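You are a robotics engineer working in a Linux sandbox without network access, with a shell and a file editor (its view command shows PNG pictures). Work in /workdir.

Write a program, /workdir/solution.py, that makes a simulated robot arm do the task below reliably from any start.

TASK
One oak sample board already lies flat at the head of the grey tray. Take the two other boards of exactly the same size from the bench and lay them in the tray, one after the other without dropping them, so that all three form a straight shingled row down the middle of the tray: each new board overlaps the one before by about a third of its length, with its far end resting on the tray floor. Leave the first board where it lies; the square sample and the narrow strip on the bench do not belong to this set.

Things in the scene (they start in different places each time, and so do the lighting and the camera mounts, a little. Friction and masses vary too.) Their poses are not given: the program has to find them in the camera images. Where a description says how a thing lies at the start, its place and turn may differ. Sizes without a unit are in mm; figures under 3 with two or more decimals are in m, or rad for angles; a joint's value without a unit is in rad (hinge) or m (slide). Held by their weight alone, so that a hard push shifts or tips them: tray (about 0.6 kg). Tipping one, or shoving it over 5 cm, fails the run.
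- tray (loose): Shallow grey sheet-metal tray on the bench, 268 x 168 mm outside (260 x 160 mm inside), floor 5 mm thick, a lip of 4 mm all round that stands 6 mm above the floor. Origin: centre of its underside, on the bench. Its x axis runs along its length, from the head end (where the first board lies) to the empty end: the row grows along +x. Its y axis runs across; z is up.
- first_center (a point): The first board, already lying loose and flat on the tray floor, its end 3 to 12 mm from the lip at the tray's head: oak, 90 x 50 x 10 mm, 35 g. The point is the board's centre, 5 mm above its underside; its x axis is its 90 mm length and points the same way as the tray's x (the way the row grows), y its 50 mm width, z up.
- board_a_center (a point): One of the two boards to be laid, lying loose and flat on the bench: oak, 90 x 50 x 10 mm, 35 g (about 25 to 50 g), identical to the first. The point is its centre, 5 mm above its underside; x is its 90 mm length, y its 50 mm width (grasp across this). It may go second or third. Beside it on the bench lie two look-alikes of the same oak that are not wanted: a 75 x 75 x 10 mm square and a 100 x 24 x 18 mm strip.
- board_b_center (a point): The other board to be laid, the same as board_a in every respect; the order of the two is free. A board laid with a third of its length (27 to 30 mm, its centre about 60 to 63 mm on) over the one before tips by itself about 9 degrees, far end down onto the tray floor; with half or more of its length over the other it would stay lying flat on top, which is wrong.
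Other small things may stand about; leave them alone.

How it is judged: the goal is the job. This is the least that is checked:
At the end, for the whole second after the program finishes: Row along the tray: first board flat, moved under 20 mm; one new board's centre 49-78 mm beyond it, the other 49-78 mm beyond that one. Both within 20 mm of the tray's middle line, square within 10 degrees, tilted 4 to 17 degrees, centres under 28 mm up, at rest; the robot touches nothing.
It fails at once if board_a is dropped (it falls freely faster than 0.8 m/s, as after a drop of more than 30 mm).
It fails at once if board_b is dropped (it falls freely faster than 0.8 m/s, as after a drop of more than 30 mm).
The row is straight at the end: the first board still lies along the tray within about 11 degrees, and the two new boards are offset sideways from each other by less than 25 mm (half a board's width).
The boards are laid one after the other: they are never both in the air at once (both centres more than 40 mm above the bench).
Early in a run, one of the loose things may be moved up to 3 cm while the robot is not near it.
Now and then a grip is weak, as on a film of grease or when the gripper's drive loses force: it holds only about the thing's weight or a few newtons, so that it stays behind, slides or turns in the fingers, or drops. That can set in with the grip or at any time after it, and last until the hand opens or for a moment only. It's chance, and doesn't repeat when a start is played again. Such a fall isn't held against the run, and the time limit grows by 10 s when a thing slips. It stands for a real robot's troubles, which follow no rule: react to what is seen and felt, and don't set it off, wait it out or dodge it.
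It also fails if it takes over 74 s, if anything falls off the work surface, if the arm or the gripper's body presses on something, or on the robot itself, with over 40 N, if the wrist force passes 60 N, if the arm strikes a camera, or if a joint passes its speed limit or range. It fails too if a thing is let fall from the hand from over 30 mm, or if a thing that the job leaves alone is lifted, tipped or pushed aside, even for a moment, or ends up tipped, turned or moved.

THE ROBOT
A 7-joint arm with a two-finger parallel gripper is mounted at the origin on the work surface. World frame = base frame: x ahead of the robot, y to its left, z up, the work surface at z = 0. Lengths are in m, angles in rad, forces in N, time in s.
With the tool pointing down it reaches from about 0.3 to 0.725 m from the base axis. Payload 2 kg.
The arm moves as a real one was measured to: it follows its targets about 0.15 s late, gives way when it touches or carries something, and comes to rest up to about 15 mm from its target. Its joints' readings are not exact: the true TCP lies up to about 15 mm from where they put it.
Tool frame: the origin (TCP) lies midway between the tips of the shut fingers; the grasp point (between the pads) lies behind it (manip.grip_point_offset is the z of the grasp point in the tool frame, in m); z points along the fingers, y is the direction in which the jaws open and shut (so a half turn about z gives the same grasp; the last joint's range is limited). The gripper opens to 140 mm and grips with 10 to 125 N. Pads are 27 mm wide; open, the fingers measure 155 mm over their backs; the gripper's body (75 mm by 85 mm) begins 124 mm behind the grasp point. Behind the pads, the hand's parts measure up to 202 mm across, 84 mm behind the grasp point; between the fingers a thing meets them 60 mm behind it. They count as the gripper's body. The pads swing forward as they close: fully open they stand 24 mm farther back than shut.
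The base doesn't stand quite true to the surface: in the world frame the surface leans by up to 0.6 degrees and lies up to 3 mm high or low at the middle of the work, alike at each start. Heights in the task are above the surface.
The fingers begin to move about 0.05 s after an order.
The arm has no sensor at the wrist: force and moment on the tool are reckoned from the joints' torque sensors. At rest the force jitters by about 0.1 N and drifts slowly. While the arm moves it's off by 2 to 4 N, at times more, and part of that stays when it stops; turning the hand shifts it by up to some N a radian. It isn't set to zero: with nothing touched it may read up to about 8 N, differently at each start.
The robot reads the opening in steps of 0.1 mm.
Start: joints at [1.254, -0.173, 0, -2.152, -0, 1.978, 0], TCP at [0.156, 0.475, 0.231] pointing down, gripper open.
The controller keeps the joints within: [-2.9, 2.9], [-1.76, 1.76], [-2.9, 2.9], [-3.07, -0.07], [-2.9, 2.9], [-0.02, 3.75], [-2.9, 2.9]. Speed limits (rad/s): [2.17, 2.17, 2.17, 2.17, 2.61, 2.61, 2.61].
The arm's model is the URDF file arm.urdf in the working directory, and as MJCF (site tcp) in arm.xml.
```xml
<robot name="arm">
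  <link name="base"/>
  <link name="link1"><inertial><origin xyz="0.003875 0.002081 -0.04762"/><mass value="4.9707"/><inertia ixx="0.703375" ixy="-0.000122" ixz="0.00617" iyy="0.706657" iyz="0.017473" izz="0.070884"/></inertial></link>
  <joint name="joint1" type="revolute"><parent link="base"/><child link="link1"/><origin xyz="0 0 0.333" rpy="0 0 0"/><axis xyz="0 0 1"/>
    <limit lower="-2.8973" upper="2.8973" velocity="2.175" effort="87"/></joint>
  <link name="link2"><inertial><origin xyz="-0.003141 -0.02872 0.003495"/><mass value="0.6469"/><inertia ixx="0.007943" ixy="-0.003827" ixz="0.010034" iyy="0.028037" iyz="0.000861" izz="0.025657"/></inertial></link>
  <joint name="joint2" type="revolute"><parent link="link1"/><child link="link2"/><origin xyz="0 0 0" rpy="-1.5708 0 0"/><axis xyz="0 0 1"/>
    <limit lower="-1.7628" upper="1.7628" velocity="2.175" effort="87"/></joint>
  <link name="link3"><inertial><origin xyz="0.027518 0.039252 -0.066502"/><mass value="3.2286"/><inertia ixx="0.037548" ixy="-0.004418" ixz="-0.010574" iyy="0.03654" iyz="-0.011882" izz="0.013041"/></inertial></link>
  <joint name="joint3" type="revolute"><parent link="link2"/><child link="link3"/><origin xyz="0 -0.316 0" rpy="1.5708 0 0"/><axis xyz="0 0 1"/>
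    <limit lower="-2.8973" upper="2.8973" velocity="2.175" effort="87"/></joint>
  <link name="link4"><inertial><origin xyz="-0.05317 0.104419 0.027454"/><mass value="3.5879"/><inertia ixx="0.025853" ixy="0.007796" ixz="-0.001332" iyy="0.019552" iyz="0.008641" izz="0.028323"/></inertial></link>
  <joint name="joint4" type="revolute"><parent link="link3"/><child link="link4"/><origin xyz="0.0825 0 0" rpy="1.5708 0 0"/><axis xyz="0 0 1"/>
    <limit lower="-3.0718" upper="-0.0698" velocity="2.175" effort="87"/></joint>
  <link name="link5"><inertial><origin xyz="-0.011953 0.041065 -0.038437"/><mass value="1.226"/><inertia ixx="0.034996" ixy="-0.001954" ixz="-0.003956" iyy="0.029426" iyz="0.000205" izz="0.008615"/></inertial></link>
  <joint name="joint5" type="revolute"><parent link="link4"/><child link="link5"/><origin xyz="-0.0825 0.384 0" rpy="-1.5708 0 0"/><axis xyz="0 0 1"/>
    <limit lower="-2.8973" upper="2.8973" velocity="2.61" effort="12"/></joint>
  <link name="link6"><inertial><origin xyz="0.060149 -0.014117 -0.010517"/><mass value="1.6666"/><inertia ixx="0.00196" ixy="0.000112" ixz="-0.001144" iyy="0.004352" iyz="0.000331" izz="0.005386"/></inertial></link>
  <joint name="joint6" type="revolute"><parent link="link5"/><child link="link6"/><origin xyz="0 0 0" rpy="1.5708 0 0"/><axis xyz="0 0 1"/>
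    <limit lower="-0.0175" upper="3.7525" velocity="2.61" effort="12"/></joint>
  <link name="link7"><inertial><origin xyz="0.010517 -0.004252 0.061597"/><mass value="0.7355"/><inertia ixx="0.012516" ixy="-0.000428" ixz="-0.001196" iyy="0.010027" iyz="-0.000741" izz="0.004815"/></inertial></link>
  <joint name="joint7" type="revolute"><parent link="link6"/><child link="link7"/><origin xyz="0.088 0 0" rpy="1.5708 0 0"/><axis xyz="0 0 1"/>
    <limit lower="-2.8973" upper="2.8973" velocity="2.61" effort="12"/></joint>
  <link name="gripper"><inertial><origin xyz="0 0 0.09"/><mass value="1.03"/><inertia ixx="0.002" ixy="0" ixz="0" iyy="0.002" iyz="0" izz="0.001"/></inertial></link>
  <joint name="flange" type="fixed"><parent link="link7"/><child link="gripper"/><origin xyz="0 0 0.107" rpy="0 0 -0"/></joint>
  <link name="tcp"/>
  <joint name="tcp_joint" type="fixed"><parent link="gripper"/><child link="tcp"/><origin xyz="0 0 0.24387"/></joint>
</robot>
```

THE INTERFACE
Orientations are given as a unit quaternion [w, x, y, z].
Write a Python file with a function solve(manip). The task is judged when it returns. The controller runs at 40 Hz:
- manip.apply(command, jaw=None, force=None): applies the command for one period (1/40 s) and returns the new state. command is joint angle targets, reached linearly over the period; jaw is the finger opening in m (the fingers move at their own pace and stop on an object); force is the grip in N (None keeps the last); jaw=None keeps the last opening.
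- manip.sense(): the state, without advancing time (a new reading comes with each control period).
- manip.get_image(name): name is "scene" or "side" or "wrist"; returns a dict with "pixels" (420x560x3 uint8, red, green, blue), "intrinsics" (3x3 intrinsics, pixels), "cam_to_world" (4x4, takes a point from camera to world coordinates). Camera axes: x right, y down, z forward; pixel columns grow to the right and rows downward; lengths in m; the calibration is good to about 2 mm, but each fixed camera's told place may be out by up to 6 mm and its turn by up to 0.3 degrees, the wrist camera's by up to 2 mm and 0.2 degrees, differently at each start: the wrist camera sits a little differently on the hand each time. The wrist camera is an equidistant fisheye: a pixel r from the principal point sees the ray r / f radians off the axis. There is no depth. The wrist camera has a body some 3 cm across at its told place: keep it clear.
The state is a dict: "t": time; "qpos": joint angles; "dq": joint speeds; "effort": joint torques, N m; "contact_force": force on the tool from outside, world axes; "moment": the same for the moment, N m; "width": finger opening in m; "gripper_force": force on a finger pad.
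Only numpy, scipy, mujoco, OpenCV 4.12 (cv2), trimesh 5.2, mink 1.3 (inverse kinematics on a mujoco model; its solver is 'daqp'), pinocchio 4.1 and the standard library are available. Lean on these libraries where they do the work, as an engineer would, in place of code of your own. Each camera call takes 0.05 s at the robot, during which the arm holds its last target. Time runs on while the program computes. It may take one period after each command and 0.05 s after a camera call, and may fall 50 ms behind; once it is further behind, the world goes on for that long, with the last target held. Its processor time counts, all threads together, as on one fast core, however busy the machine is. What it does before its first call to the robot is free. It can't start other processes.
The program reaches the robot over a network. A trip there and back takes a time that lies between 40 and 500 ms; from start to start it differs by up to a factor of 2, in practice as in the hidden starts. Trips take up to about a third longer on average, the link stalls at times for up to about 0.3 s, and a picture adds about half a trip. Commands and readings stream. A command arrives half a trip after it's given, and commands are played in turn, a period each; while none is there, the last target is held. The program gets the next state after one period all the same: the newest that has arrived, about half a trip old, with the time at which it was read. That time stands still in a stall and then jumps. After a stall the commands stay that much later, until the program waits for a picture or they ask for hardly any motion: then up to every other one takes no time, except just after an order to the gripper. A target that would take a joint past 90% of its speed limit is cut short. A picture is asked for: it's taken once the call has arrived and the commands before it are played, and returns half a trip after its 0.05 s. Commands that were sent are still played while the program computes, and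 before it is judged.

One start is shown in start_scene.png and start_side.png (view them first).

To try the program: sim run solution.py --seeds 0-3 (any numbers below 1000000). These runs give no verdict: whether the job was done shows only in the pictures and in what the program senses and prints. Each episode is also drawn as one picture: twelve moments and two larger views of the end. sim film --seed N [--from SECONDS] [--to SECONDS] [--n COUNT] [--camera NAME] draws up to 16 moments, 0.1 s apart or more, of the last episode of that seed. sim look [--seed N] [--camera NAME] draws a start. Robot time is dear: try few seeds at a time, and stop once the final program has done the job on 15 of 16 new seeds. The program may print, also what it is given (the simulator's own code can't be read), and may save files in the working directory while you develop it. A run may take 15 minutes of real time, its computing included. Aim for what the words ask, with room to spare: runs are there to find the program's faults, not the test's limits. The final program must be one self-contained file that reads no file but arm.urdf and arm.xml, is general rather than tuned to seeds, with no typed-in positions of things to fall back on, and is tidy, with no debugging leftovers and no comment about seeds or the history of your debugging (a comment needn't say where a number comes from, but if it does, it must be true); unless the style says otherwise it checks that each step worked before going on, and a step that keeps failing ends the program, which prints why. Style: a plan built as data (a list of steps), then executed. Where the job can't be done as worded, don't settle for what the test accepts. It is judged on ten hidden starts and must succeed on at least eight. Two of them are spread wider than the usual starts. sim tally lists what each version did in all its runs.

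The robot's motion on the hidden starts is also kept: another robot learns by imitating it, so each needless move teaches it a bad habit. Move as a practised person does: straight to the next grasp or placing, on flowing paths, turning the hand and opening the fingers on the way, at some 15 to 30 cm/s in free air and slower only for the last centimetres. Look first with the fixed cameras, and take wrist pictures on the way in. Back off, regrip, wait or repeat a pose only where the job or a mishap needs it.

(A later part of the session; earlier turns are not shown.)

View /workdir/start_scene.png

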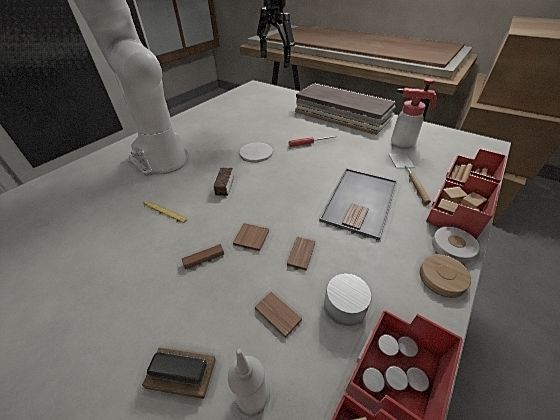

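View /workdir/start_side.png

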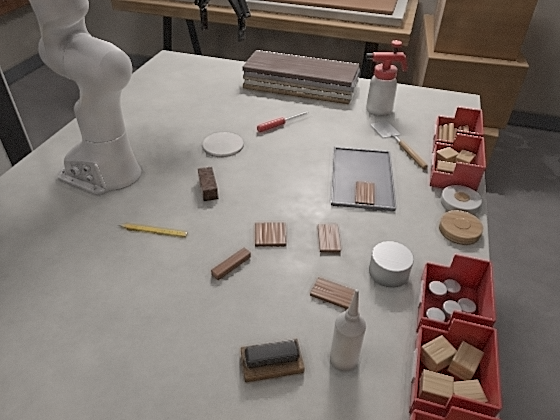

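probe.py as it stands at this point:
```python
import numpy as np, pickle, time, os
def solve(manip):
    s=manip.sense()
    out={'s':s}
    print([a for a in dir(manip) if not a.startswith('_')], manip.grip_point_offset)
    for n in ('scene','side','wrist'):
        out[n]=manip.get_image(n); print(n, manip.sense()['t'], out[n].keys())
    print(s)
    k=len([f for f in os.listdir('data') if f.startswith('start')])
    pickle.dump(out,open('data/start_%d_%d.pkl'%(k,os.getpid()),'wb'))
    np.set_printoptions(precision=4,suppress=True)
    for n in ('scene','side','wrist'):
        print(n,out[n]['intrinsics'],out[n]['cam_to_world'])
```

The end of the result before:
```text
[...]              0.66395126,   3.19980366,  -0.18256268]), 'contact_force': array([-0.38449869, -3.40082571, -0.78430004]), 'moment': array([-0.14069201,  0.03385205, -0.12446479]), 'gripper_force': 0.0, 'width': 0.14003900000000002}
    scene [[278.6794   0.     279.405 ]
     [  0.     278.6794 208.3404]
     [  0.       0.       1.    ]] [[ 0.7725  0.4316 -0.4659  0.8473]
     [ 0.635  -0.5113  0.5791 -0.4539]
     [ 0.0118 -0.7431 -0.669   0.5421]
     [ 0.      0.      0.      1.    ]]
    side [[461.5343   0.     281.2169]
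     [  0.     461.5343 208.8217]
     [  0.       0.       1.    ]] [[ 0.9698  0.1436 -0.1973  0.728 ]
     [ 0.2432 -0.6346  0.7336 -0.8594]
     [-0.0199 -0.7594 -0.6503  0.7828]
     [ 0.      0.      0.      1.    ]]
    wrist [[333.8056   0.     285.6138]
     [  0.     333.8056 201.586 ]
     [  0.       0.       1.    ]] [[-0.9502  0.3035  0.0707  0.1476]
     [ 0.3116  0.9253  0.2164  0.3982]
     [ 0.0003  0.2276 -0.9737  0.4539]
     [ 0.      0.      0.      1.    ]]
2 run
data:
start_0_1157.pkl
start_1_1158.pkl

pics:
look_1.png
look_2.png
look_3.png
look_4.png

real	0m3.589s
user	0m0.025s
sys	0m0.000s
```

```bash
cd /workdir; sed -i '/print(/d;/for n in.*$/{x;s/^/x/;/xx/{x;d};x}' probe.py; cat > probe.py <<'E'
import numpy as np, pickle, os
def solve(manip):
    out={'s':manip.sense()}
    for n in ('scene','side','wrist'):
        out[n]=manip.get_image(n)
    k=len([f for f in os.listdir('data') if f.startswith('start')])
    pickle.dump(out,open('data/start_%d_%d.pkl'%(k,os.getpid()),'wb'))
    print(k,os.getpid(),manip.sense()['t'])
E
sim run probe.py --seeds 2-11 | grep -v peaks | paste - - -; 
cat > warp.py <<'E'
import numpy as np, cv2, pickle, glob
def warp(im,z=0.01,x0=0.15,x1=0.85,y0=-0.45,y1=0.45,r=0.002):
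    K=im['intrinsics'];T=np.linalg.inv(im['cam_to_world'])
    A=np.array([[r,0,x0],[0,-r,y1],[0,0,z],[0,0,1]])
    return cv2.warpPerspective(im['pixels'],K@T[:3]@A,(int((x1-x0)/r),int((y1-y0)/r)),flags=cv2.WARP_INVERSE_MAP|cv2.INTER_LINEAR)
if __name__=='__main__':
  fs=sorted(glob.glob('data/start*'),key=lambda f:int(f.split('_')[1]))
  for cam in('scene','side'):
    t=[warp(pickle.load(open(f,'rb'))[cam]) for f in fs]
    cv2.imwrite(f'pics/w_{cam}.png',np.vstack([np.hstack(t[i:i+4]) for i in(0,4,8)])[...,::-1])
E
python warp.py
```

View /workdir/pics/w_scene.png

View /workdir/pics/w_side.png

```text
seed 2: ran (1.82 s)	  printed:	    3 1452 0.475
seed 3: ran (1.81 s)	  printed:	    2 1455 0.4667
seed 4: ran (1.87 s)	  printed:	    5 1456 0.5167
seed 5: ran (1.93 s)	  printed:	    4 1459 0.5833
seed 6: ran (2.0 s)	  printed:	    6 1999 0.6417
seed 7: ran (1.91 s)	  printed:	    7 2001 0.5583
seed 8: ran (2.13 s)	  printed:	    9 2005 0.7667
seed 9: ran (2.0 s)	  printed:	    8 2006 0.6417
seed 10: ran (2.0 s)	  printed:	    10 2515 0.6417
seed 11: ran (2.0 s)	  printed:	    11 2546 0.6417
10 run
```

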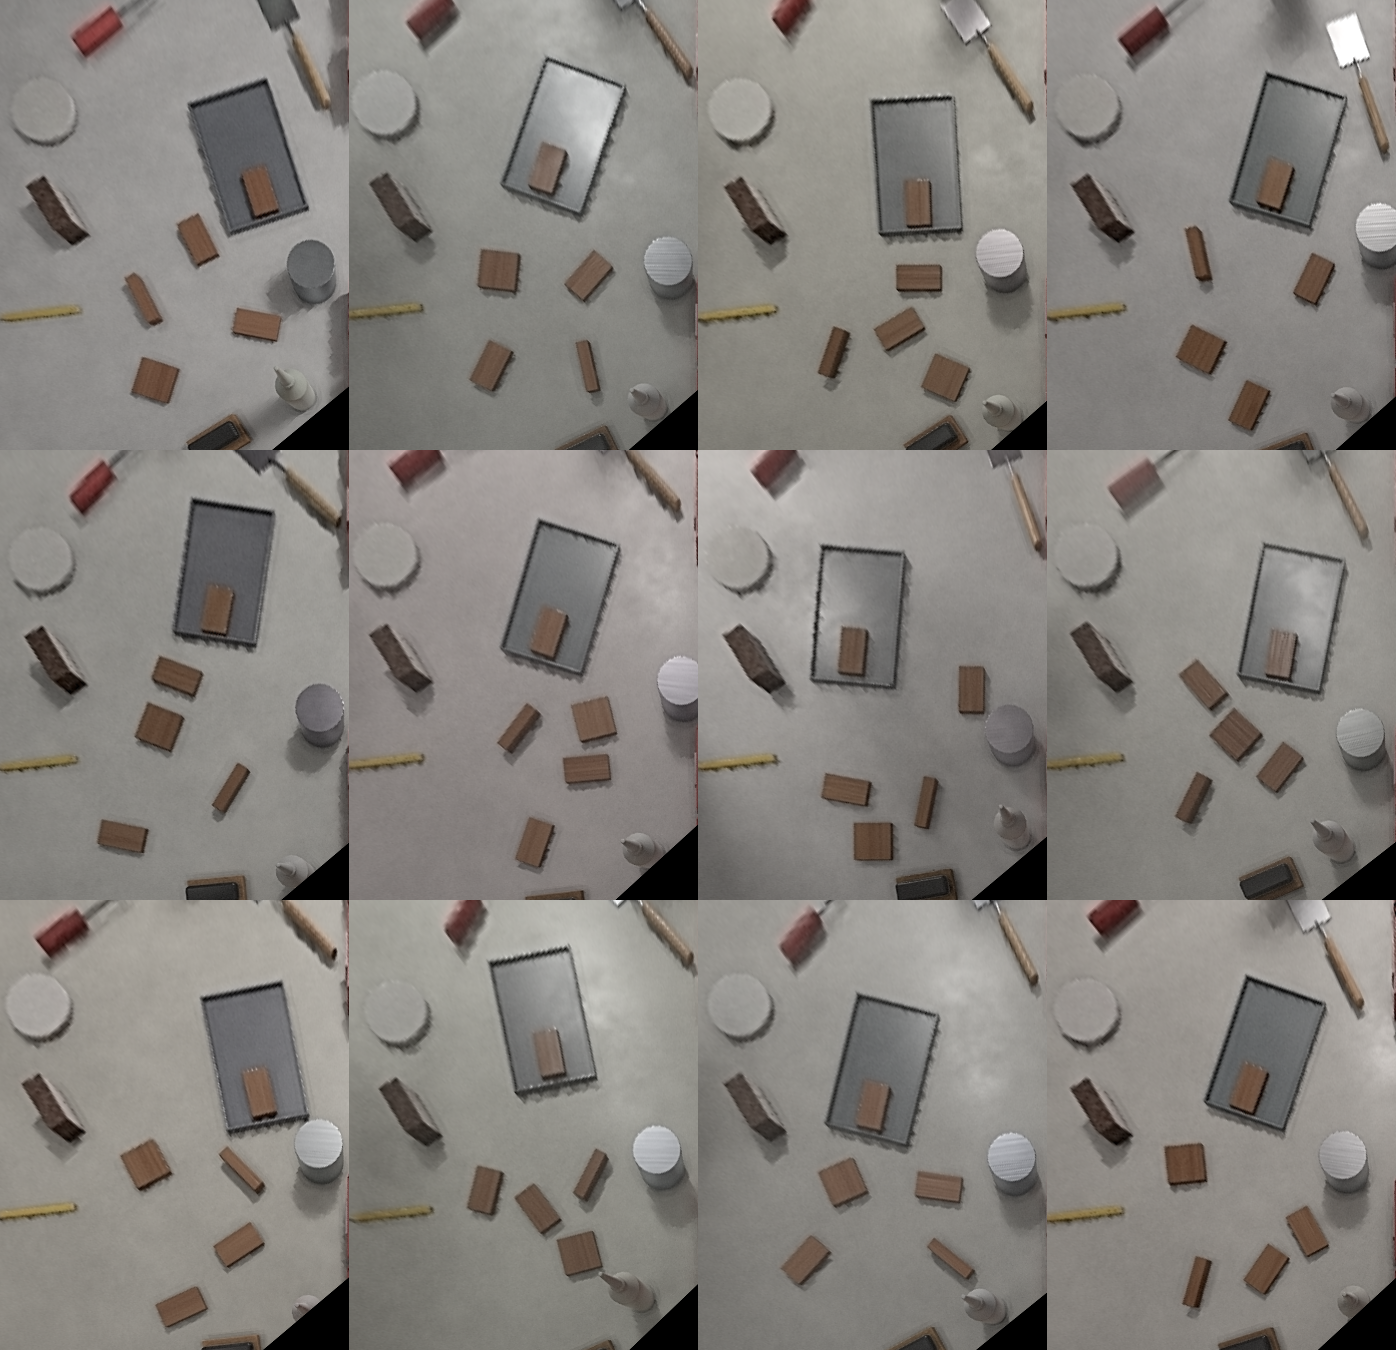

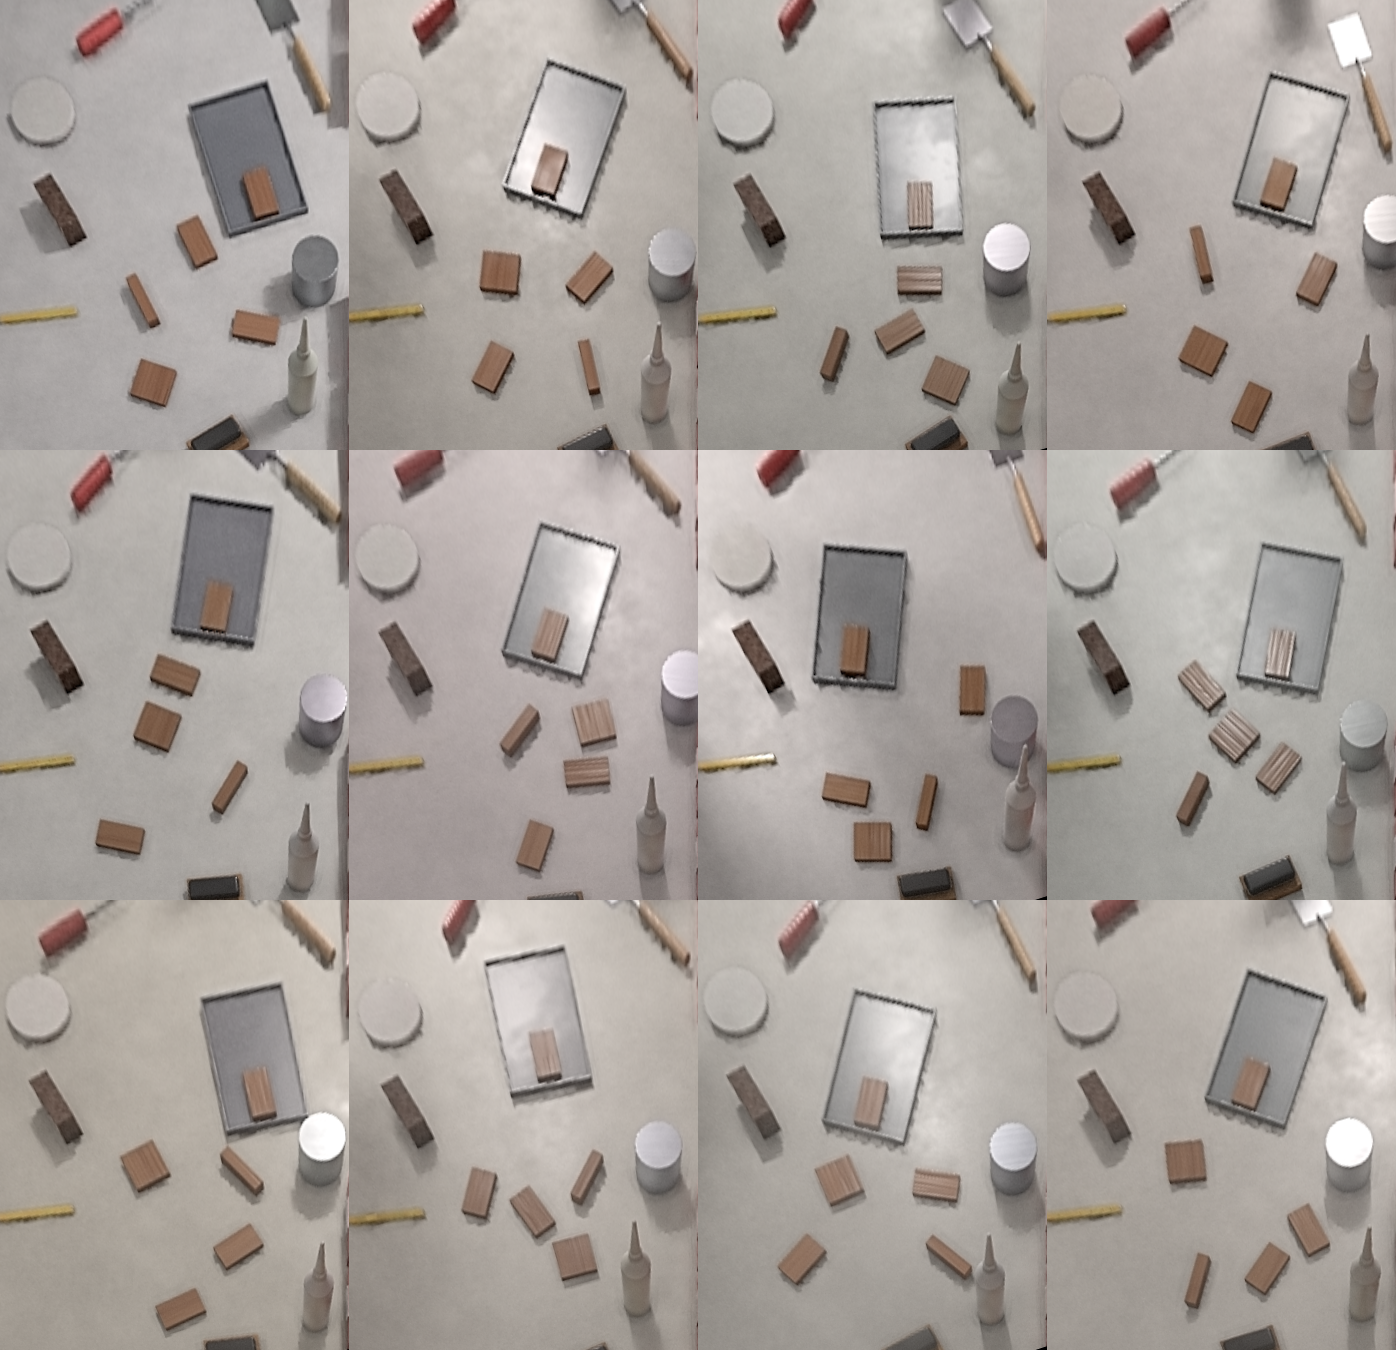

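```bash
cd /workdir; cat > probe2.py <<'E'
import numpy as np, pickle, os, mujoco
from scipy.spatial.transform import Rotation as Ro
m=mujoco.MjModel.from_xml_path('arm.xml'); d=mujoco.MjData(m)
def fk(q):
    d.qpos[:]=q; mujoco.mj_kinematics(m,d); mujoco.mj_comPos(m,d)
    return d.site_xpos[0].copy(), d.site_xmat[0].reshape(3,3).copy()
def ik(p,R,q):
    q=q.copy();J=np.zeros((6,7))
    for i in range(30):
        pp,RR=fk(q); mujoco.mj_jacSite(m,d,J[:3],J[3:],0)
        e=np.r_[p-pp,Ro.from_matrix(R@RR.T).as_rotvec()]
        if np.abs(e).max()<1e-5:break
        k=[0,1,3,4,5,6]; q[k]+=np.linalg.solve(J[:,k],e)
    return q
def down(yaw):
    c,s=np.cos(yaw),np.sin(yaw); return np.array([[c,s,0],[s,-c,0],[0,0,-1]])
def solve(manip):
    s=manip.sense(); q=s['qpos'].copy(); log=[]; ims=[]
    p,R=fk(q); yaw=np.arctan2(R[1,0],R[0,0]); print(p,R,yaw)
    st=dict(p=p,yaw=yaw,q=q)
    def go(p1,y1,T,jaw=None,hold=0):
        n=int(T*40); p1=np.array(p1)
        for i in range(1,n+1+int(hold*40)):
            u=min(i/n,1);u=u**3*(10-15*u+6*u*u)
            st['q']=ik(st['p']+u*(p1-st['p']),down(st['yaw']+u*(y1-st['yaw'])),st['q'])
            log.append((st['q'].copy(),manip.apply(st['q'],jaw,30)))
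        st['p']=p1;st['yaw']=y1
    def pic():
        im=manip.get_image('wrist'); ims.append((len(log),im,manip.sense()))
    Y=np.radians(112)
    go([0.545,-0.03,0.08],Y,3,0.066); pic(); go(st['p'],Y,0.8); pic()
    go([0.545,-0.03,0.03],Y,0.8,hold=1); pic()
    for dp in ([.003,0,0],[0,.003,0],[0,0,.003],[-.003,0,0],[0,0,-.003]):
        go(st['p']+dp,Y,0.2,hold=0.6)
    go([0.545,-0.03,0.08],Y,0.6); go([0.65,0.13,0.08],np.radians(105),1.2,hold=0.8); pic()
    go([0.65,0.13,0.08],np.radians(105),0.1,0.0,hold=1.2); pic()
    go([0.40,0.16,0.08],np.radians(30),1.5,0.05,hold=0.5); pic()
    go([0.40,0.16,0.02],np.radians(30),1.0,hold=0.5)
    for i in range(30):
        go(st['p']-[0,0,.001],st['yaw'],0.1)
        if i==0: f0=log[-1][1]['contact_force'][2]
        if log[-1][1]['contact_force'][2]-f0>12: break
    go(st['p'],st['yaw'],0.6); pic()
    go(st['p']+[0,0,.05],st['yaw'],0.6,hold=.3)
    pickle.dump((log,ims),open('data/p2.pkl','wb'))
E
sim run probe2.py --seeds 1
cat > an2.py <<'E'
from probe2 import *
import cv2
np.set_printoptions(precision=1,suppress=True,linewidth=200)
log,ims=pickle.load(open('data/p2.pkl','rb'))
for i,(c,s) in enumerate(log):
    if i%6==0:
        pc,Rc=fk(c);p,R=fk(s['qpos'])
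        print(i,'%.3f'%s['t'],pc*1e3,(p-pc)*1e3,(s['qpos']-c)*1e3,s['contact_force'],'%.1f'%(s['width']*1e3))
np.set_printoptions(precision=4)
for k,im,s in ims:
    p,R=fk(s['qpos']);T=np.eye(4);T[:3,:3]=R;T[:3,3]=p
    print(k,s['t'],(np.linalg.inv(T)@im['cam_to_world'])[:3].ravel())
t=[im['pixels'] for k,im,s in ims[1:]]
cv2.imwrite('pics/p2.png',np.vstack([np.hstack(t[:3]),np.hstack(t[3:6])])[...,::-1])
E
python an2.py
```

View /workdir/pics/p2.png

```text
seed 1: ran (24.19 s)
  peaks (forces smoothed over 0.04 s; joint_speed as a share of its limit): {'wrist_N': 17.33, 'joint_speed': 0.69}
  printed:
    [0.15570144 0.47496739 0.23001112] [[ 3.11507872e-01  9.50243322e-01 -6.88345269e-04]
     [ 9.50241085e-01 -3.11508632e-01 -2.06199420e-03]
     [-2.17382172e-03 -1.17665293e-05 -9.99997637e-01]] 1.2540161047835938
seed 1 drawn, picture: /workdir/pics/film_13_1.png
1 run
0 0.000 [155.7 475.  230. ] [-0.  0.  0.] [-0.   2.2  0.   2.8  0.  -2.8 -0. ] [-0.4 -3.4 -0.8] 140.0
6 0.125 [156.4 474.1 229.7] [-0.7  0.9  0.3] [ 1.9  4.  -0.   5.5  0.  -3.7  3.2] [-0.6 -3.2 -0.8] 136.0
12 0.275 [159.9 469.5 228.4] [-4.2  5.2  1.3] [11.4 12.9 -0.  17.8 -0.  -7.7 18.9] [-0.6 -2.  -1.4] 98.9
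18 0.425 [167.7 459.4 225.4] [-12.1  14.6   3.5] [ 32.9  32.1  -0.   44.   -0.  -16.6  54.9] [-1.1  0.1 -0.4] 66.4
24 0.575 [180.8 442.4 220.3] [-21.7  27.3   5.3] [ 61.5  62.4  -0.   81.7  -0.  -30.7 108.9] [ 0.7 -2.3 -0.8] 66.0
30 0.733 [199.5 418.2 213.1] [-29.1  38.8   7. ] [ 89.7  93.3  -1.6 119.1   0.  -49.6 157.8] [-2.6 -0.8 -1. ] 66.0
36 0.883 [223.5 387.  203.9] [-37.2  48.5  10.7] [124.2 110.2  -5.  145.5   0.  -71.1 210.2] [-0.1 -0.3 -1.3] 66.0
42 1.025 [252.3 349.6 192.8] [-46.3  59.7  15. ] [166.6 112.5  -8.5 156.7   0.  -84.7 270.6] [-0.2 -1.   0.6] 66.0
48 1.175 [284.9 307.3 180.2] [-53.1  67.7  17.8] [205.1  95.  -12.7 145.1  -0.  -92.6 322.6] [-0.3  0.6 -0.3] 66.0
54 1.325 [320.1 261.8 166.7] [-58.5  73.2  19.7] [236.4  58.5 -16.8 115.5   0.  -99.  363.7] [ 1.3 -2.1 -0.7] 66.0
60 1.467 [356.4 214.6 152.7] [-64.   78.6  21.7] [ 260.8    6.6  -20.    73.9   -0.  -106.   397.5] [ 2.  -2.3 -1. ] 66.0
66 1.633 [392.5 167.8 138.7] [-62.1  73.4  21.2] [ 243.9  -54.4  -21.8   15.4    0.  -101.2  376.1] [ 2.  -3.2 -1.1] 66.0
72 1.775 [427.  123.1 125.5] [-71.4  81.6  26.1] [ 259.  -123.4  -22.1  -40.6   -0.  -104.8  400.9] [-0.5 -0.1 -0.8] 66.0
78 1.933 [458.4  82.3 113.4] [-69.1  76.3  26.4] [ 227.  -170.7  -22.1  -96.8    0.   -82.6  359.7] [ 1.7 -1.1 -1.6] 66.0
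84 2.083 [485.7  46.9 102.8] [-64.6  64.4  22.1] [ 180.9 -187.1  -22.1 -139.3   -0.   -50.1  301.8] [ 0.2 -0.1 -2.5] 66.0
90 2.225 [508.   17.9  94.2] [-58.   55.9  19.9] [ 147.3 -180.5  -22.1 -151.4    0.   -29.2  252.9] [ 2.2  0.9 -0.4] 66.0
96 2.375 [524.9  -3.9  87.8] [-47.8  44.1  15.8] [ 112.6 -151.5  -22.1 -139.     0.   -14.4  196.3] [ 1.5  0.6 -0.3] 66.0
102 2.525 [536.1 -18.5  83.4] [-37.1  30.8  10.6] [  81.1 -113.5  -22.1 -113.     0.    -6.2  142. ] [ 1.2 -1.3 -1.1] 66.0
108 2.683 [542.4 -26.6  81. ] [-25.9  17.2   5.3] [ 53.2 -71.8 -21.9 -77.    0.   -4.3  90.5] [ 1.2 -1.7 -1.5] 66.0
114 2.817 [544.7 -29.7  80.1] [-17.7   8.6   1.8] [ 35.7 -42.7 -20.6 -49.3   0.   -4.1  57.4] [ 1.6 -1.3 -1.9] 66.0
120 3.192 [545. -30.  80.] [-7.   0.1 -2.1] [ 16.2  -7.  -15.8 -13.2   0.   -4.   18.9] [ 1.2 -0.4 -1.2] 66.0
126 3.333 [545. -30.  80.] [-6.8  0.7 -2. ] [ 16.2  -7.  -14.8 -12.9   0.   -4.1  18.6] [ 0.4 -0.2 -0.8] 66.0
132 3.500 [545. -30.  80.] [-6.8  0.7 -2. ] [ 16.1  -6.9 -14.7 -12.9  -0.   -4.1  18.3] [ 0.6  0.2 -0.9] 66.0
138 3.633 [545. -30.  80.] [-6.8  0.7 -2. ] [ 16.1  -7.  -14.7 -12.9  -0.   -4.   18.2] [ 0.9  0.4 -0.9] 66.0
144 3.792 [545. -30.  80.] [-6.8  0.7 -2. ] [ 16.   -7.  -14.7 -12.9   0.   -4.   18.2] [ 0.8  0.6 -1.2] 66.0
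150 3.942 [545. -30.  80.] [-6.8  0.7 -2. ] [ 16.1  -6.9 -14.7 -12.9   0.   -4.1  18.2] [ 0.9  0.6 -1. ] 66.0
156 4.300 [545.  -30.   78.5] [-6.8  0.7 -0.5] [ 16.1  -9.4 -14.7 -11.8   0.   -7.6  18.2] [ 0.5  0.7 -1.2] 66.0
162 4.458 [545.  -30.   68.7] [-6.8  0.7  9.3] [ 16.1 -25.6 -14.7  -4.7   0.  -30.9  18.2] [ 0.5  0.5 -1.1] 66.0
168 4.608 [545.  -30.   52.1] [-7.7  0.8 24. ] [ 16.1 -51.  -14.7   5.7   0.  -70.3  18.2] [-0.  -0.8  1.7] 66.0
174 4.758 [545. -30.  37.] [-8.5  0.7 28.9] [ 16.  -58.2 -14.7  12.4   0.  -91.4  18.1] [ 0.9 -0.6  2.2] 66.0
180 4.908 [545.  -30.   30.4] [-8.5  0.5 16.3] [ 15.9 -33.8 -14.7   9.2   0.  -67.8  18. ] [ 0.2 -2.  -2.2] 66.0
186 5.050 [545. -30.  30.] [-7.9  0.3  1.1] [ 15.9  -2.7 -14.7   6.9   0.  -36.5  18. ] [ 0.5  0.  -1.3] 66.0
192 5.200 [545. -30.  30.] [-6.9  0.2 -4. ] [ 15.9   8.9 -14.7   7.    0.  -23.7  18. ] [1.8 0.7 0.3] 66.0
198 5.350 [545. -30.  30.] [-6.2  0.2 -3.9] [ 15.9   8.8 -14.7   7.    0.  -21.7  18. ] [1.2 0.9 0.5] 66.0
204 5.508 [545. -30.  30.] [-6.1  0.2 -3.8] [ 15.9   8.8 -14.7   7.    0.  -21.5  18. ] [1.1 0.6 0.9] 66.0
210 5.650 [545. -30.  30.] [-6.1  0.2 -3.9] [ 15.9   8.8 -14.7   6.9   0.  -21.5  18. ] [0.7 0.6 0.7] 66.0
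216 5.800 [545. -30.  30.] [-6.1  0.2 -3.8] [ 15.9   8.8 -14.7   7.    0.  -21.5  18. ] [0.8 0.4 1. ] 66.0
222 5.950 [545. -30.  30.] [-6.1  0.2 -3.9] [ 15.9   8.9 -14.7   7.    0.  -21.5  18. ] [0.5 0.5 0.9] 66.0
228 6.308 [547.2 -30.   30. ] [-8.3  0.2 -3.8] [ 15.7   3.5 -14.7  -0.9   0.  -18.9  17.8] [0.4 0.4 1.1] 66.0
234 6.450 [548. -30.  30.] [-9.   0.2 -3.8] [ 15.6   1.5 -14.7  -3.9  -0.  -17.7  17.7] [0.4 0.6 1. ] 66.0
240 6.600 [548. -30.  30.] [-8.2  0.2 -3.5] [ 15.6   1.5 -14.5  -3.3   0.  -16.4  17.7] [ 2.7  0.3 -0.4] 66.0
246 6.750 [548. -30.  30.] [-7.8  0.2 -3.2] [ 15.6   1.5 -14.5  -2.6   0.  -16.5  17.7] [2.  0.4 0.2] 66.0
252 6.908 [548. -30.  30.] [-7.7  0.3 -3.2] [ 15.6   1.5 -14.4  -2.5   0.  -16.4  17.7] [2.  0.6 0.2] 66.0
258 7.050 [548.  -29.2  30. ] [-7.7 -0.6 -3.2] [ 14.1   1.6 -14.4  -2.4   0.  -16.5  16.2] [ 2.6  0.4 -0. ] 66.0
264 7.200 [548. -27.  30.] [-7.7 -2.7 -3.2] [ 10.1   1.9 -14.4  -2.    0.  -16.6  12.2] [2.3 0.2 0.1] 66.0
270 7.350 [548. -27.  30.] [-7.7 -1.4 -3.2] [ 10.1   1.9 -12.2  -2.   -0.  -16.6  12.2] [ 1.2 -1.5 -0. ] 66.0
276 7.508 [548. -27.  30.] [-7.6  0.2 -3.2] [ 10.1   1.9  -9.4  -2.   -0.  -16.6  12.2] [-0.7 -0.3 -0.7] 66.0
282 7.658 [548. -27.  30.] [-7.6  0.2 -3.2] [ 10.2   1.9  -9.5  -2.    0.  -16.6  12.2] [-0.3 -0.5 -1. ] 66.0
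288 7.808 [548. -27.  30.] [-7.6  0.2 -3.3] [ 10.1   2.   -9.4  -2.    0.  -16.5  12.2] [ 0.5 -0.5 -0.7] 66.0
294 7.950 [548. -27.  33.] [-7.6  0.2 -6.1] [10.1  7.5 -9.5 -3.1  0.  -9.8 12.2] [ 0.6 -1.1 -0.5] 66.0
300 8.108 [548. -27.  33.] [-7.2  0.2 -5.9] [10.1  7.6 -9.5 -2.5  0.  -9.7 12.2] [ 1.  -1.   0.1] 66.0
306 8.258 [548. -27.  33.] [-5.5  0.1 -4.8] [10.1  7.6 -9.5  0.3  0.  -9.7 12.2] [ 0.2 -0.1 -0.8] 66.0
312 8.400 [548. -27.  33.] [-5.3  0.1 -4.7] [10.1  7.6 -9.5  0.6  0.  -9.7 12.2] [ 0.3 -1.  -0.4] 66.0
318 8.550 [548. -27.  33.] [-5.3  0.1 -4.7] [10.1  7.6 -9.5  0.6  0.  -9.7 12.2] [-0.1 -1.  -0.1] 66.0
324 8.700 [545.8 -27.   33. ] [-3.2  0.1 -4.7] [ 10.4  13.   -9.5   8.5   0.  -12.3  12.4] [-0.4 -1.1 -0.3] 66.0
330 8.842 [545. -27.  33.] [-2.3  0.1 -4.7] [ 10.4  15.   -9.4  11.5   0.  -13.3  12.5] [-0.2 -0.9 -0.1] 66.0
336 9.008 [545. -27.  33.] [-2.4  0.1 -4.7] [ 10.4  15.   -9.5  11.5   0.  -13.2  12.5] [-0.2 -0.9 -0.3] 66.0
342 9.150 [545. -27.  33.] [-2.4  0.1 -4.7] [ 10.4  15.   -9.4  11.5   0.  -13.3  12.5] [ 0.  -1.1 -0.1] 66.0
348 9.300 [545. -27.  33.] [-2.3  0.1 -4.7] [ 10.4  15.   -9.4  11.5   0.  -13.2  12.5] [-0.1 -0.9 -0. ] 66.0
354 9.458 [545.  -27.   32.2] [-2.4  0.1 -3.9] [ 10.4  13.4  -9.4  11.9   0.  -15.1  12.5] [-0.1 -1.  -0.3] 66.0
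360 9.608 [545. -27.  30.] [-2.3  0.1 -1.7] [ 10.4   9.2  -9.4  12.7   0.  -20.2  12.5] [-0.1 -0.9 -0. ] 66.0
366 9.758 [545. -27.  30.] [-2.5  0.1 -1.8] [ 10.4   9.2  -9.5  12.5   0.  -20.2  12.4] [-0.6 -0.9  0.3] 66.0
372 9.900 [545. -27.  30.] [-3.   0.2 -2.2] [ 10.4   9.2  -9.4  11.6   0.  -20.2  12.5] [-1.8 -1.1 -1. ] 66.0
378 10.058 [545. -27.  30.] [-3.   0.2 -2.2] [ 10.4   9.2  -9.5  11.6   0.  -20.2  12.5] [-1.7 -1.4 -1. ] 66.0
384 10.208 [545. -27.  30.] [-3.   0.2 -2.2] [ 10.4   9.3  -9.4  11.5   0.  -20.1  12.5] [-1.3 -1.5 -0.9] 66.0
390 10.350 [545.  -27.5  37.6] [-3.   0.6 -9.8] [11.3 23.7 -9.5  8.4  0.  -2.6 13.3] [-1.5 -1.7 -0.9] 66.0
396 10.500 [545.  -28.7  58.9] [ -3.    1.9 -31. ] [13.6 62.2 -9.5 -3.1  0.1 47.4 15.7] [-1.  -1.4 -1. ] 66.0
402 10.650 [545.  -29.8  76.8] [  0.4   2.7 -43.1] [ 15.3  82.2  -9.5 -14.7  -0.   89.9  17.6] [ 0.9  0.2 -2.7] 66.0
408 10.800 [545. -30.  80.] [  7.1   1.4 -24.7] [13.5 50.  -9.5 -8.8  0.  72.2 17.9] [ 2.7 -1.5 -1.5] 66.0
414 10.950 [547.6 -26.1  80. ] [ 3.7 -3.5 -3.8] [  4.    2.8  -9.4 -12.6  -0.   33.2   7.5] [ 0.2 -0.6  0.4] 66.0
420 11.100 [558.3  -9.7  80. ] [ -8.7 -19.7  -0.3] [-26.3 -32.5  -9.4 -50.    0.   32.6 -35.1] [ 1.2  0.  -2.5] 66.0
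426 11.250 [577.6  19.6  80. ] [-28.2 -44.3  -2. ] [ -76.4  -80.6   -2.4 -122.3   -0.    54.  -108.9] [ 0.3 -2.6 -2.7] 66.0
432 11.408 [601.6  56.2  80. ] [-40.5 -59.5  -0.1] [-105.9 -132.4    6.4 -196.3    0.    85.9 -164.1] [-0.2 -2.2 -0.3] 66.0
438 11.550 [624.6  91.3  80. ] [-43.5 -60.3   2.4] [-104.  -162.7   11.4 -242.    -0.   110.2 -169.6] [ 1.5 -0.5  0.3] 66.0
444 11.700 [641.3 116.8  80. ] [-36.3 -45.9   2.5] [ -77.2 -151.2   12.8 -232.    -0.   115.  -136.5] [ 0.3  0.3 -1.1] 66.0
450 11.858 [649.  128.5  80. ] [-20.8 -22.5   0.5] [ -42.2  -99.4   12.9 -161.9   -0.    95.2  -84. ] [ 2.5 -0.4 -2.2] 66.0
456 12.000 [650. 130.  80.] [-7.2 -4.2 -1.9] [-18.  -46.2  12.8 -85.4  -0.   67.6 -43.2] [ 2.3 -0.8 -1.4] 66.0
462 12.142 [650. 130.  80.] [-0.1  2.5 -3.6] [-10.1 -15.3  12.9 -40.3  -0.   48.1 -25.2] [ 1.7 -0.6 -1.5] 66.0
468 12.300 [650. 130.  80.] [ 1.2  1.4 -3.8] [-10.   -8.3  11.  -28.3  -0.   39.1 -23.2] [ 0.6 -1.1  1.5] 66.0
474 12.458 [650. 130.  80.] [ 1.1  1.2 -3.3] [-10.   -8.3  10.6 -26.9  -0.   36.6 -22.9] [ 0.3 -1.7  1. ] 66.0
480 12.608 [650. 130.  80.] [ 1.   1.1 -3.4] [-10.   -8.2  10.6 -26.9   0.   36.3 -22.7] [ 0.2 -0.8  1.5] 66.0
486 12.758 [650. 130.  80.] [ 1.   1.1 -3.4] [-10.   -8.2  10.6 -26.9   0.   36.3 -22.7] [-0.2 -0.6  1.8] 66.0
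492 13.108 [650. 130.  80.] [ 1.   1.1 -3.4] [-10.   -8.2  10.6 -26.9   0.   36.3 -22.7] [ 0.2 -1.   1.5] 66.0
498 13.250 [650. 130.  80.] [ 1.   1.1 -3.4] [-10.   -8.2  10.6 -26.9  -0.   36.2 -22.7] [ 0.1 -0.8  1.6] 37.5
504 13.408 [650. 130.  80.] [ 1.   1.1 -3.4] [-10.   -8.3  10.6 -26.9   0.   36.2 -22.7] [ 0.2 -1.1  1.7] 0.7
510 13.550 [650. 130.  80.] [ 1.   1.1 -3.4] [-10.   -8.3  10.6 -26.9   0.   36.2 -22.7] [ 0.7 -0.6  1.7] 0.0
516 13.700 [650. 130.  80.] [ 1.   1.1 -3.4] [-10.   -8.3  10.6 -26.9   0.   36.2 -22.7] [ 0.5 -0.7  1.5] 0.0
522 13.858 [650. 130.  80.] [ 1.   1.1 -3.4] [-10.   -8.3  10.6 -26.9   0.   36.2 -22.7] [ 0.6 -0.3  1.2] 0.0
528 14.008 [650. 130.  80.] [ 1.   1.1 -3.4] [-10.   -8.2  10.6 -26.9   0.   36.2 -22.7] [ 0.6 -0.3  1.1] 0.0
534 14.150 [650. 130.  80.] [ 1.   1.1 -3.4] [-10.   -8.2  10.6 -26.9  -0.   36.2 -22.7] [ 0.6 -0.4  1.1] 0.0
540 14.500 [650. 130.  80.] [ 1.   1.1 -3.4] [-10.   -8.2  10.6 -26.9  -0.   36.2 -22.8] [ 0.3 -0.2  1. ] 0.0
546 14.658 [646.7 130.4  80. ] [ 4.3  0.7 -3.4] [-11.6   1.1  10.7 -12.1  -0.   30.8 -41.6] [ 0.3 -0.1  0.9] 5.9
552 14.808 [632.1 132.1  80. ] [18.8 -1.1 -3.4] [ -18.7   41.6   10.6   51.5   -0.     7.3 -121.8] [ 0.7 -0.5  0.3] 43.2
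558 14.958 [603.5 135.6  80. ] [45.6 -4.  -4.2] [ -32.4  117.9   10.6  167.2    0.   -36.  -255.7] [ 2.1 -2.5  0.3] 50.0
564 15.100 [563.3 140.4  80. ] [71.9 -6.  -8.5] [ -47.2  204.2   10.6  285.1    0.   -84.9 -400.9] [ 0.6 -4.2  1.2] 50.0
570 15.250 [517.2 145.9  80. ] [ 83.9  -6.6 -10. ] [ -58.7  256.    10.6  349.5    0.  -127.1 -504.4] [ 3.  -2.4 -2.2] 50.0
576 15.408 [472.3 151.3  80. ] [82.5 -5.4 -7.8] [ -64.3  256.9   10.6  337.5   -0.  -127.4 -527.3] [ 2.2 -1.4 -0.3] 50.0
582 15.533 [435.4 155.7  80. ] [78.  -5.2 -6.9] [ -69.6  248.3   10.6  308.6    0.  -111.1 -530.9] [ 0.8 -1.9 -1.6] 50.0
588 15.708 [411.5 158.6  80. ] [47.6 -3.2 -6.2] [ -52.3  173.4   10.6  198.8    0.   -75.1 -377.3] [-0.8 -2.2 -2.2] 50.0
594 15.858 [401.3 159.8  80. ] [30.1 -3.6 -3.9] [ -41.8  116.5   10.6  129.8    0.   -52.5 -271.5] [-3.1 -3.   0. ] 50.0
600 16.008 [400. 160.  80.] [ 9.8 -3.1 -4.2] [ -24.5   62.2   10.6   64.8    0.   -38.8 -134. ] [-1.7 -3.4  1.1] 50.0
606 16.150 [400. 160.  80.] [-1.5 -1.7 -3.6] [-11.9  27.5  10.6  26.5   0.  -29.6 -54.9] [-2.5 -3.5 -2.8] 50.0
612 16.300 [400. 160.  80.] [-3.1 -1.9 -2.1] [-10.8  14.3  10.5  15.2   0.  -25.1 -29.7] [-2.1 -1.4 -0.9] 50.0
618 16.458 [400. 160.  80.] [-2.7 -1.8 -2. ] [-10.8  14.1  10.5  15.    0.  -23.5 -24.2] [-1.6 -3.5 -0.8] 50.0
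624 16.817 [400. 160.  79.] [-2.7 -1.7 -1. ] [-10.8  12.   10.5  15.8   0.  -26.3 -22.8] [-2.6 -3.2 -0.3] 50.0
630 16.958 [400.  160.   72.1] [-2.6 -1.7  5.9] [-10.8  -2.7  10.5  21.7   0.  -46.8 -22.8] [-2.4 -3.1 -0.3] 50.0
636 17.117 [400.  160.   58.3] [-3.1 -1.9 18.5] [-10.8 -33.3  10.5  28.   -0.  -82.3 -22.8] [-1.8 -2.3 -0.3] 50.0
642 17.258 [400.  160.   41.7] [-4.6 -2.6 29.1] [ -10.8  -67.5   10.5   24.3    0.  -109.6  -22.8] [-2.  -3.9  0.9] 50.0
648 17.417 [400.  160.   27.9] [-6.2 -3.1 27.5] [ -10.8  -73.8   10.5   12.6    0.  -102.8  -22.8] [-1.1 -2.1 -0.3] 50.0
654 17.567 [400. 160.  21.] [-6.5 -3.1 16.8] [-10.8 -49.4  10.5   5.1   0.  -72.1 -22.8] [-1.4 -2.8 -1.1] 50.0
660 17.700 [400. 160.  20.] [-5.8 -2.7  5.3] [-10.8 -17.2  10.5   3.8   0.  -40.2 -22.7] [-2.1 -1.1 -2.5] 50.0
666 17.858 [400. 160.  20.] [-5.1 -2.3 -1.7] [-10.8   3.3  10.5   3.8   0.  -19.9 -22.7] [-0.4 -1.6  0.3] 50.0
672 18.017 [400. 160.  20.] [-4.5 -2.1 -2. ] [-10.8   4.4  10.5   3.8  -0.  -17.  -22.7] [-2.6 -2.4 -0.5] 50.0
678 18.158 [400. 160.  20.] [-4.4 -2.1 -2. ] [-10.8   4.5  10.5   3.8   0.  -16.7 -22.7] [-2.4 -2.9 -0.4] 50.0
684 18.308 [400.  160.   18.9] [-4.4 -2.1 -0.9] [-10.8   1.5  10.5   4.1  -0.  -20.  -22.7] [-2.3 -3.2 -0.3] 50.0
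690 18.458 [400.  160.   17.1] [-4.4 -2.1  0.9] [-10.8  -3.2  10.5   4.7  -0.  -25.3 -22.7] [-2.7 -3.3 -0.2] 50.0
696 18.608 [400.  160.   15.9] [-4.4 -2.   2.1] [-10.8  -6.4  10.5   5.1   0.  -28.7 -22.7] [-2.4 -3.  -0.6] 50.0
702 18.758 [400.  160.   14.1] [-4.2 -2.   3.7] [-10.8 -10.4  10.5   5.7  -0.  -32.9 -22.7] [-1.3 -4.1 -0.9] 50.0
708 18.908 [400.  160.   12.9] [-4.2 -1.9  3.5] [-10.8  -9.7  10.5   6.1   0.  -32.9 -22.6] [-1.3 -4.9 -0.5] 50.0
714 19.067 [400.  160.   11.1] [-4.2 -1.9  3.4] [-10.8  -9.1  10.5   6.6   0.  -33.2 -22.7] [-1.8 -5.1 -1. ] 50.0
720 19.217 [400.  160.    9.9] [-4.1 -1.9  3. ] [-10.8  -7.8  10.5   6.9   0.  -32.4 -22.6] [-1.4 -3.8 -0.1] 50.0
726 19.367 [400.  160.    8.1] [-4.  -1.8  3.4] [-10.8  -8.6  10.5   7.2   0.  -33.6 -22.7] [ 1.  -2.6 -1.4] 50.0
732 19.508 [400.  160.    6.9] [-4.1 -1.8  3.2] [-10.8  -8.1  10.5   7.1   0.  -33.1 -22.7] [-0.9 -4.2 -0.7] 50.0
738 19.658 [400.  160.    5.1] [-4.1 -1.8  3.5] [-10.8  -9.   10.5   7.1  -0.  -34.  -22.7] [-2.4 -2.6 -0.2] 50.0
744 19.817 [400.  160.    3.9] [-4.1 -1.8  3.1] [-10.8  -8.   10.5   7.    0.  -32.9 -22.7] [-2.5 -4.1 -1.2] 50.0
750 19.958 [400.  160.    2.1] [-4.1 -1.8  3.4] [-10.8  -9.1  10.5   7.1   0.  -34.  -22.7] [-1.8 -3.5 -0.6] 50.0
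756 20.108 [400.  160.    0.9] [-4.1 -1.8  3.1] [-10.8  -8.3  10.5   7.    0.  -33.2 -22.6] [-1.7 -3.1 -2. ] 50.0
762 20.267 [400.  160.   -0.9] [-4.  -1.8  4.1] [-10.8 -11.   10.4   7.1   0.  -35.9 -21.7] [-4.1 -3.9  3.6] 50.0
768 20.408 [400.  160.   -2.1] [-4.  -1.7  5.3] [-10.8 -14.4  10.4   7.4   0.  -39.5 -21.2] [-3.6 -3.1  3.6] 50.0
774 20.550 [400.  160.   -3.9] [-4.  -1.8  7.1] [-10.8 -19.5  10.4   7.4   0.  -44.5 -21.1] [-3.3 -3.7  4.8] 50.0
780 20.717 [400.  160.   -5.1] [-4.  -1.8  8.2] [-10.8 -22.9  10.4   7.3   0.  -47.5 -20.6] [-4.2 -4.8  7.9] 50.0
786 20.858 [400.  160.   -6.9] [-4.  -1.7 10. ] [-10.8 -27.9  10.4   7.2   0.  -52.3 -20.1] [-5.  -5.3  9.5] 50.0
792 21.017 [400.  160.   -8.1] [-4.  -1.8 11.1] [-10.8 -31.4  10.4   7.    0.  -55.4 -19.4] [-5.1 -5.4 11.8] 50.0
798 21.167 [400. 160.  -9.] [-4.  -1.8 12. ] [-10.8 -34.   10.4   6.8   0.  -57.4 -18.7] [-5.3 -6.1 14. ] 50.0
804 21.308 [400. 160.  -9.] [-4.  -1.7 11.9] [-10.8 -33.9  10.5   6.6  -0.  -57.1 -18.1] [-5.7 -5.6 15.7] 50.0
810 21.450 [400. 160.  -9.] [-4.  -1.7 12. ] [-10.8 -33.9  10.5   6.7   0.  -57.1 -17.9] [-5.9 -5.6 15.7] 50.0
816 21.608 [400. 160.  -9.] [-4.  -1.8 12. ] [-10.8 -34.   10.4   6.6   0.  -57.1 -17.9] [-5.9 -5.6 15.9] 50.0
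822 21.967 [400.  160.   -8.2] [-4.  -1.8 11.1] [-10.8 -31.6  10.4   6.6   0.  -54.7 -17.8] [-5.9 -5.5 15.7] 50.0
828 22.108 [400.  160.    4.8] [-4.  -1.7 -1.8] [-10.8   4.7  10.4   4.6   0.  -16.4 -17.9] [-5.9 -5.5 15.7] 50.0
834 22.258 [400.  160.   27.2] [ -3.8  -1.7 -24.1] [-10.8  64.2  10.4  -2.6   0.   50.6 -17.8] [-4.7 -4.9  9. ] 50.0
840 22.417 [400.  160.   40.2] [ -1.2  -0.7 -34.1] [-10.8  91.1  10.4  -7.3  -0.   89.5 -17.9] [-3.3 -3.2 -3.2] 50.0
846 22.567 [400. 160.  41.] [  7.1   2.5 -18.6] [-10.8  57.4  10.4  -0.2   0.   71.1 -17.8] [-1.  -0.9 -0.2] 50.0
852 22.708 [400. 160.  41.] [ 7.7  2.6 -3.8] [-10.8  17.4  10.4   1.4   0.   35.6 -17.8] [-0.2 -1.5 -1.5] 50.0
120 3.1667 [ 0.003   0.9732  0.2298 -0.0754 -1.      0.0031  0.0001  0.0151 -0.0006 -0.2298  0.9732 -0.224 ]
152 4.175 [ 0.0001  0.9733  0.2297 -0.0759 -1.      0.0001 -0.0003  0.0162 -0.0003 -0.2297  0.9733 -0.2238]
224 6.175 [ 0.0001  0.9733  0.2297 -0.0759 -1.      0.0001 -0.0003  0.0162 -0.0003 -0.2297  0.9733 -0.2238]
488 12.9833 [ 0.0001  0.9733  0.2297 -0.076  -1.      0.0001 -0.0002  0.0162 -0.0003 -0.2297  0.9733 -0.2238]
540 14.4833 [ 0.0001  0.9733  0.2297 -0.0759 -1.      0.0001 -0.0003  0.0162 -0.0003 -0.2297  0.9733 -0.2237]
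620 16.6833 [-0.0002  0.9733  0.2297 -0.0759 -1.     -0.0001 -0.0003  0.0162 -0.0003 -0.2297  0.9733 -0.2237]
820 21.8917 [ 0.0001  0.9733  0.2297 -0.0759 -1.      0.0001 -0.0003  0.0162 -0.0003 -0.2297  0.9733 -0.2238]
```

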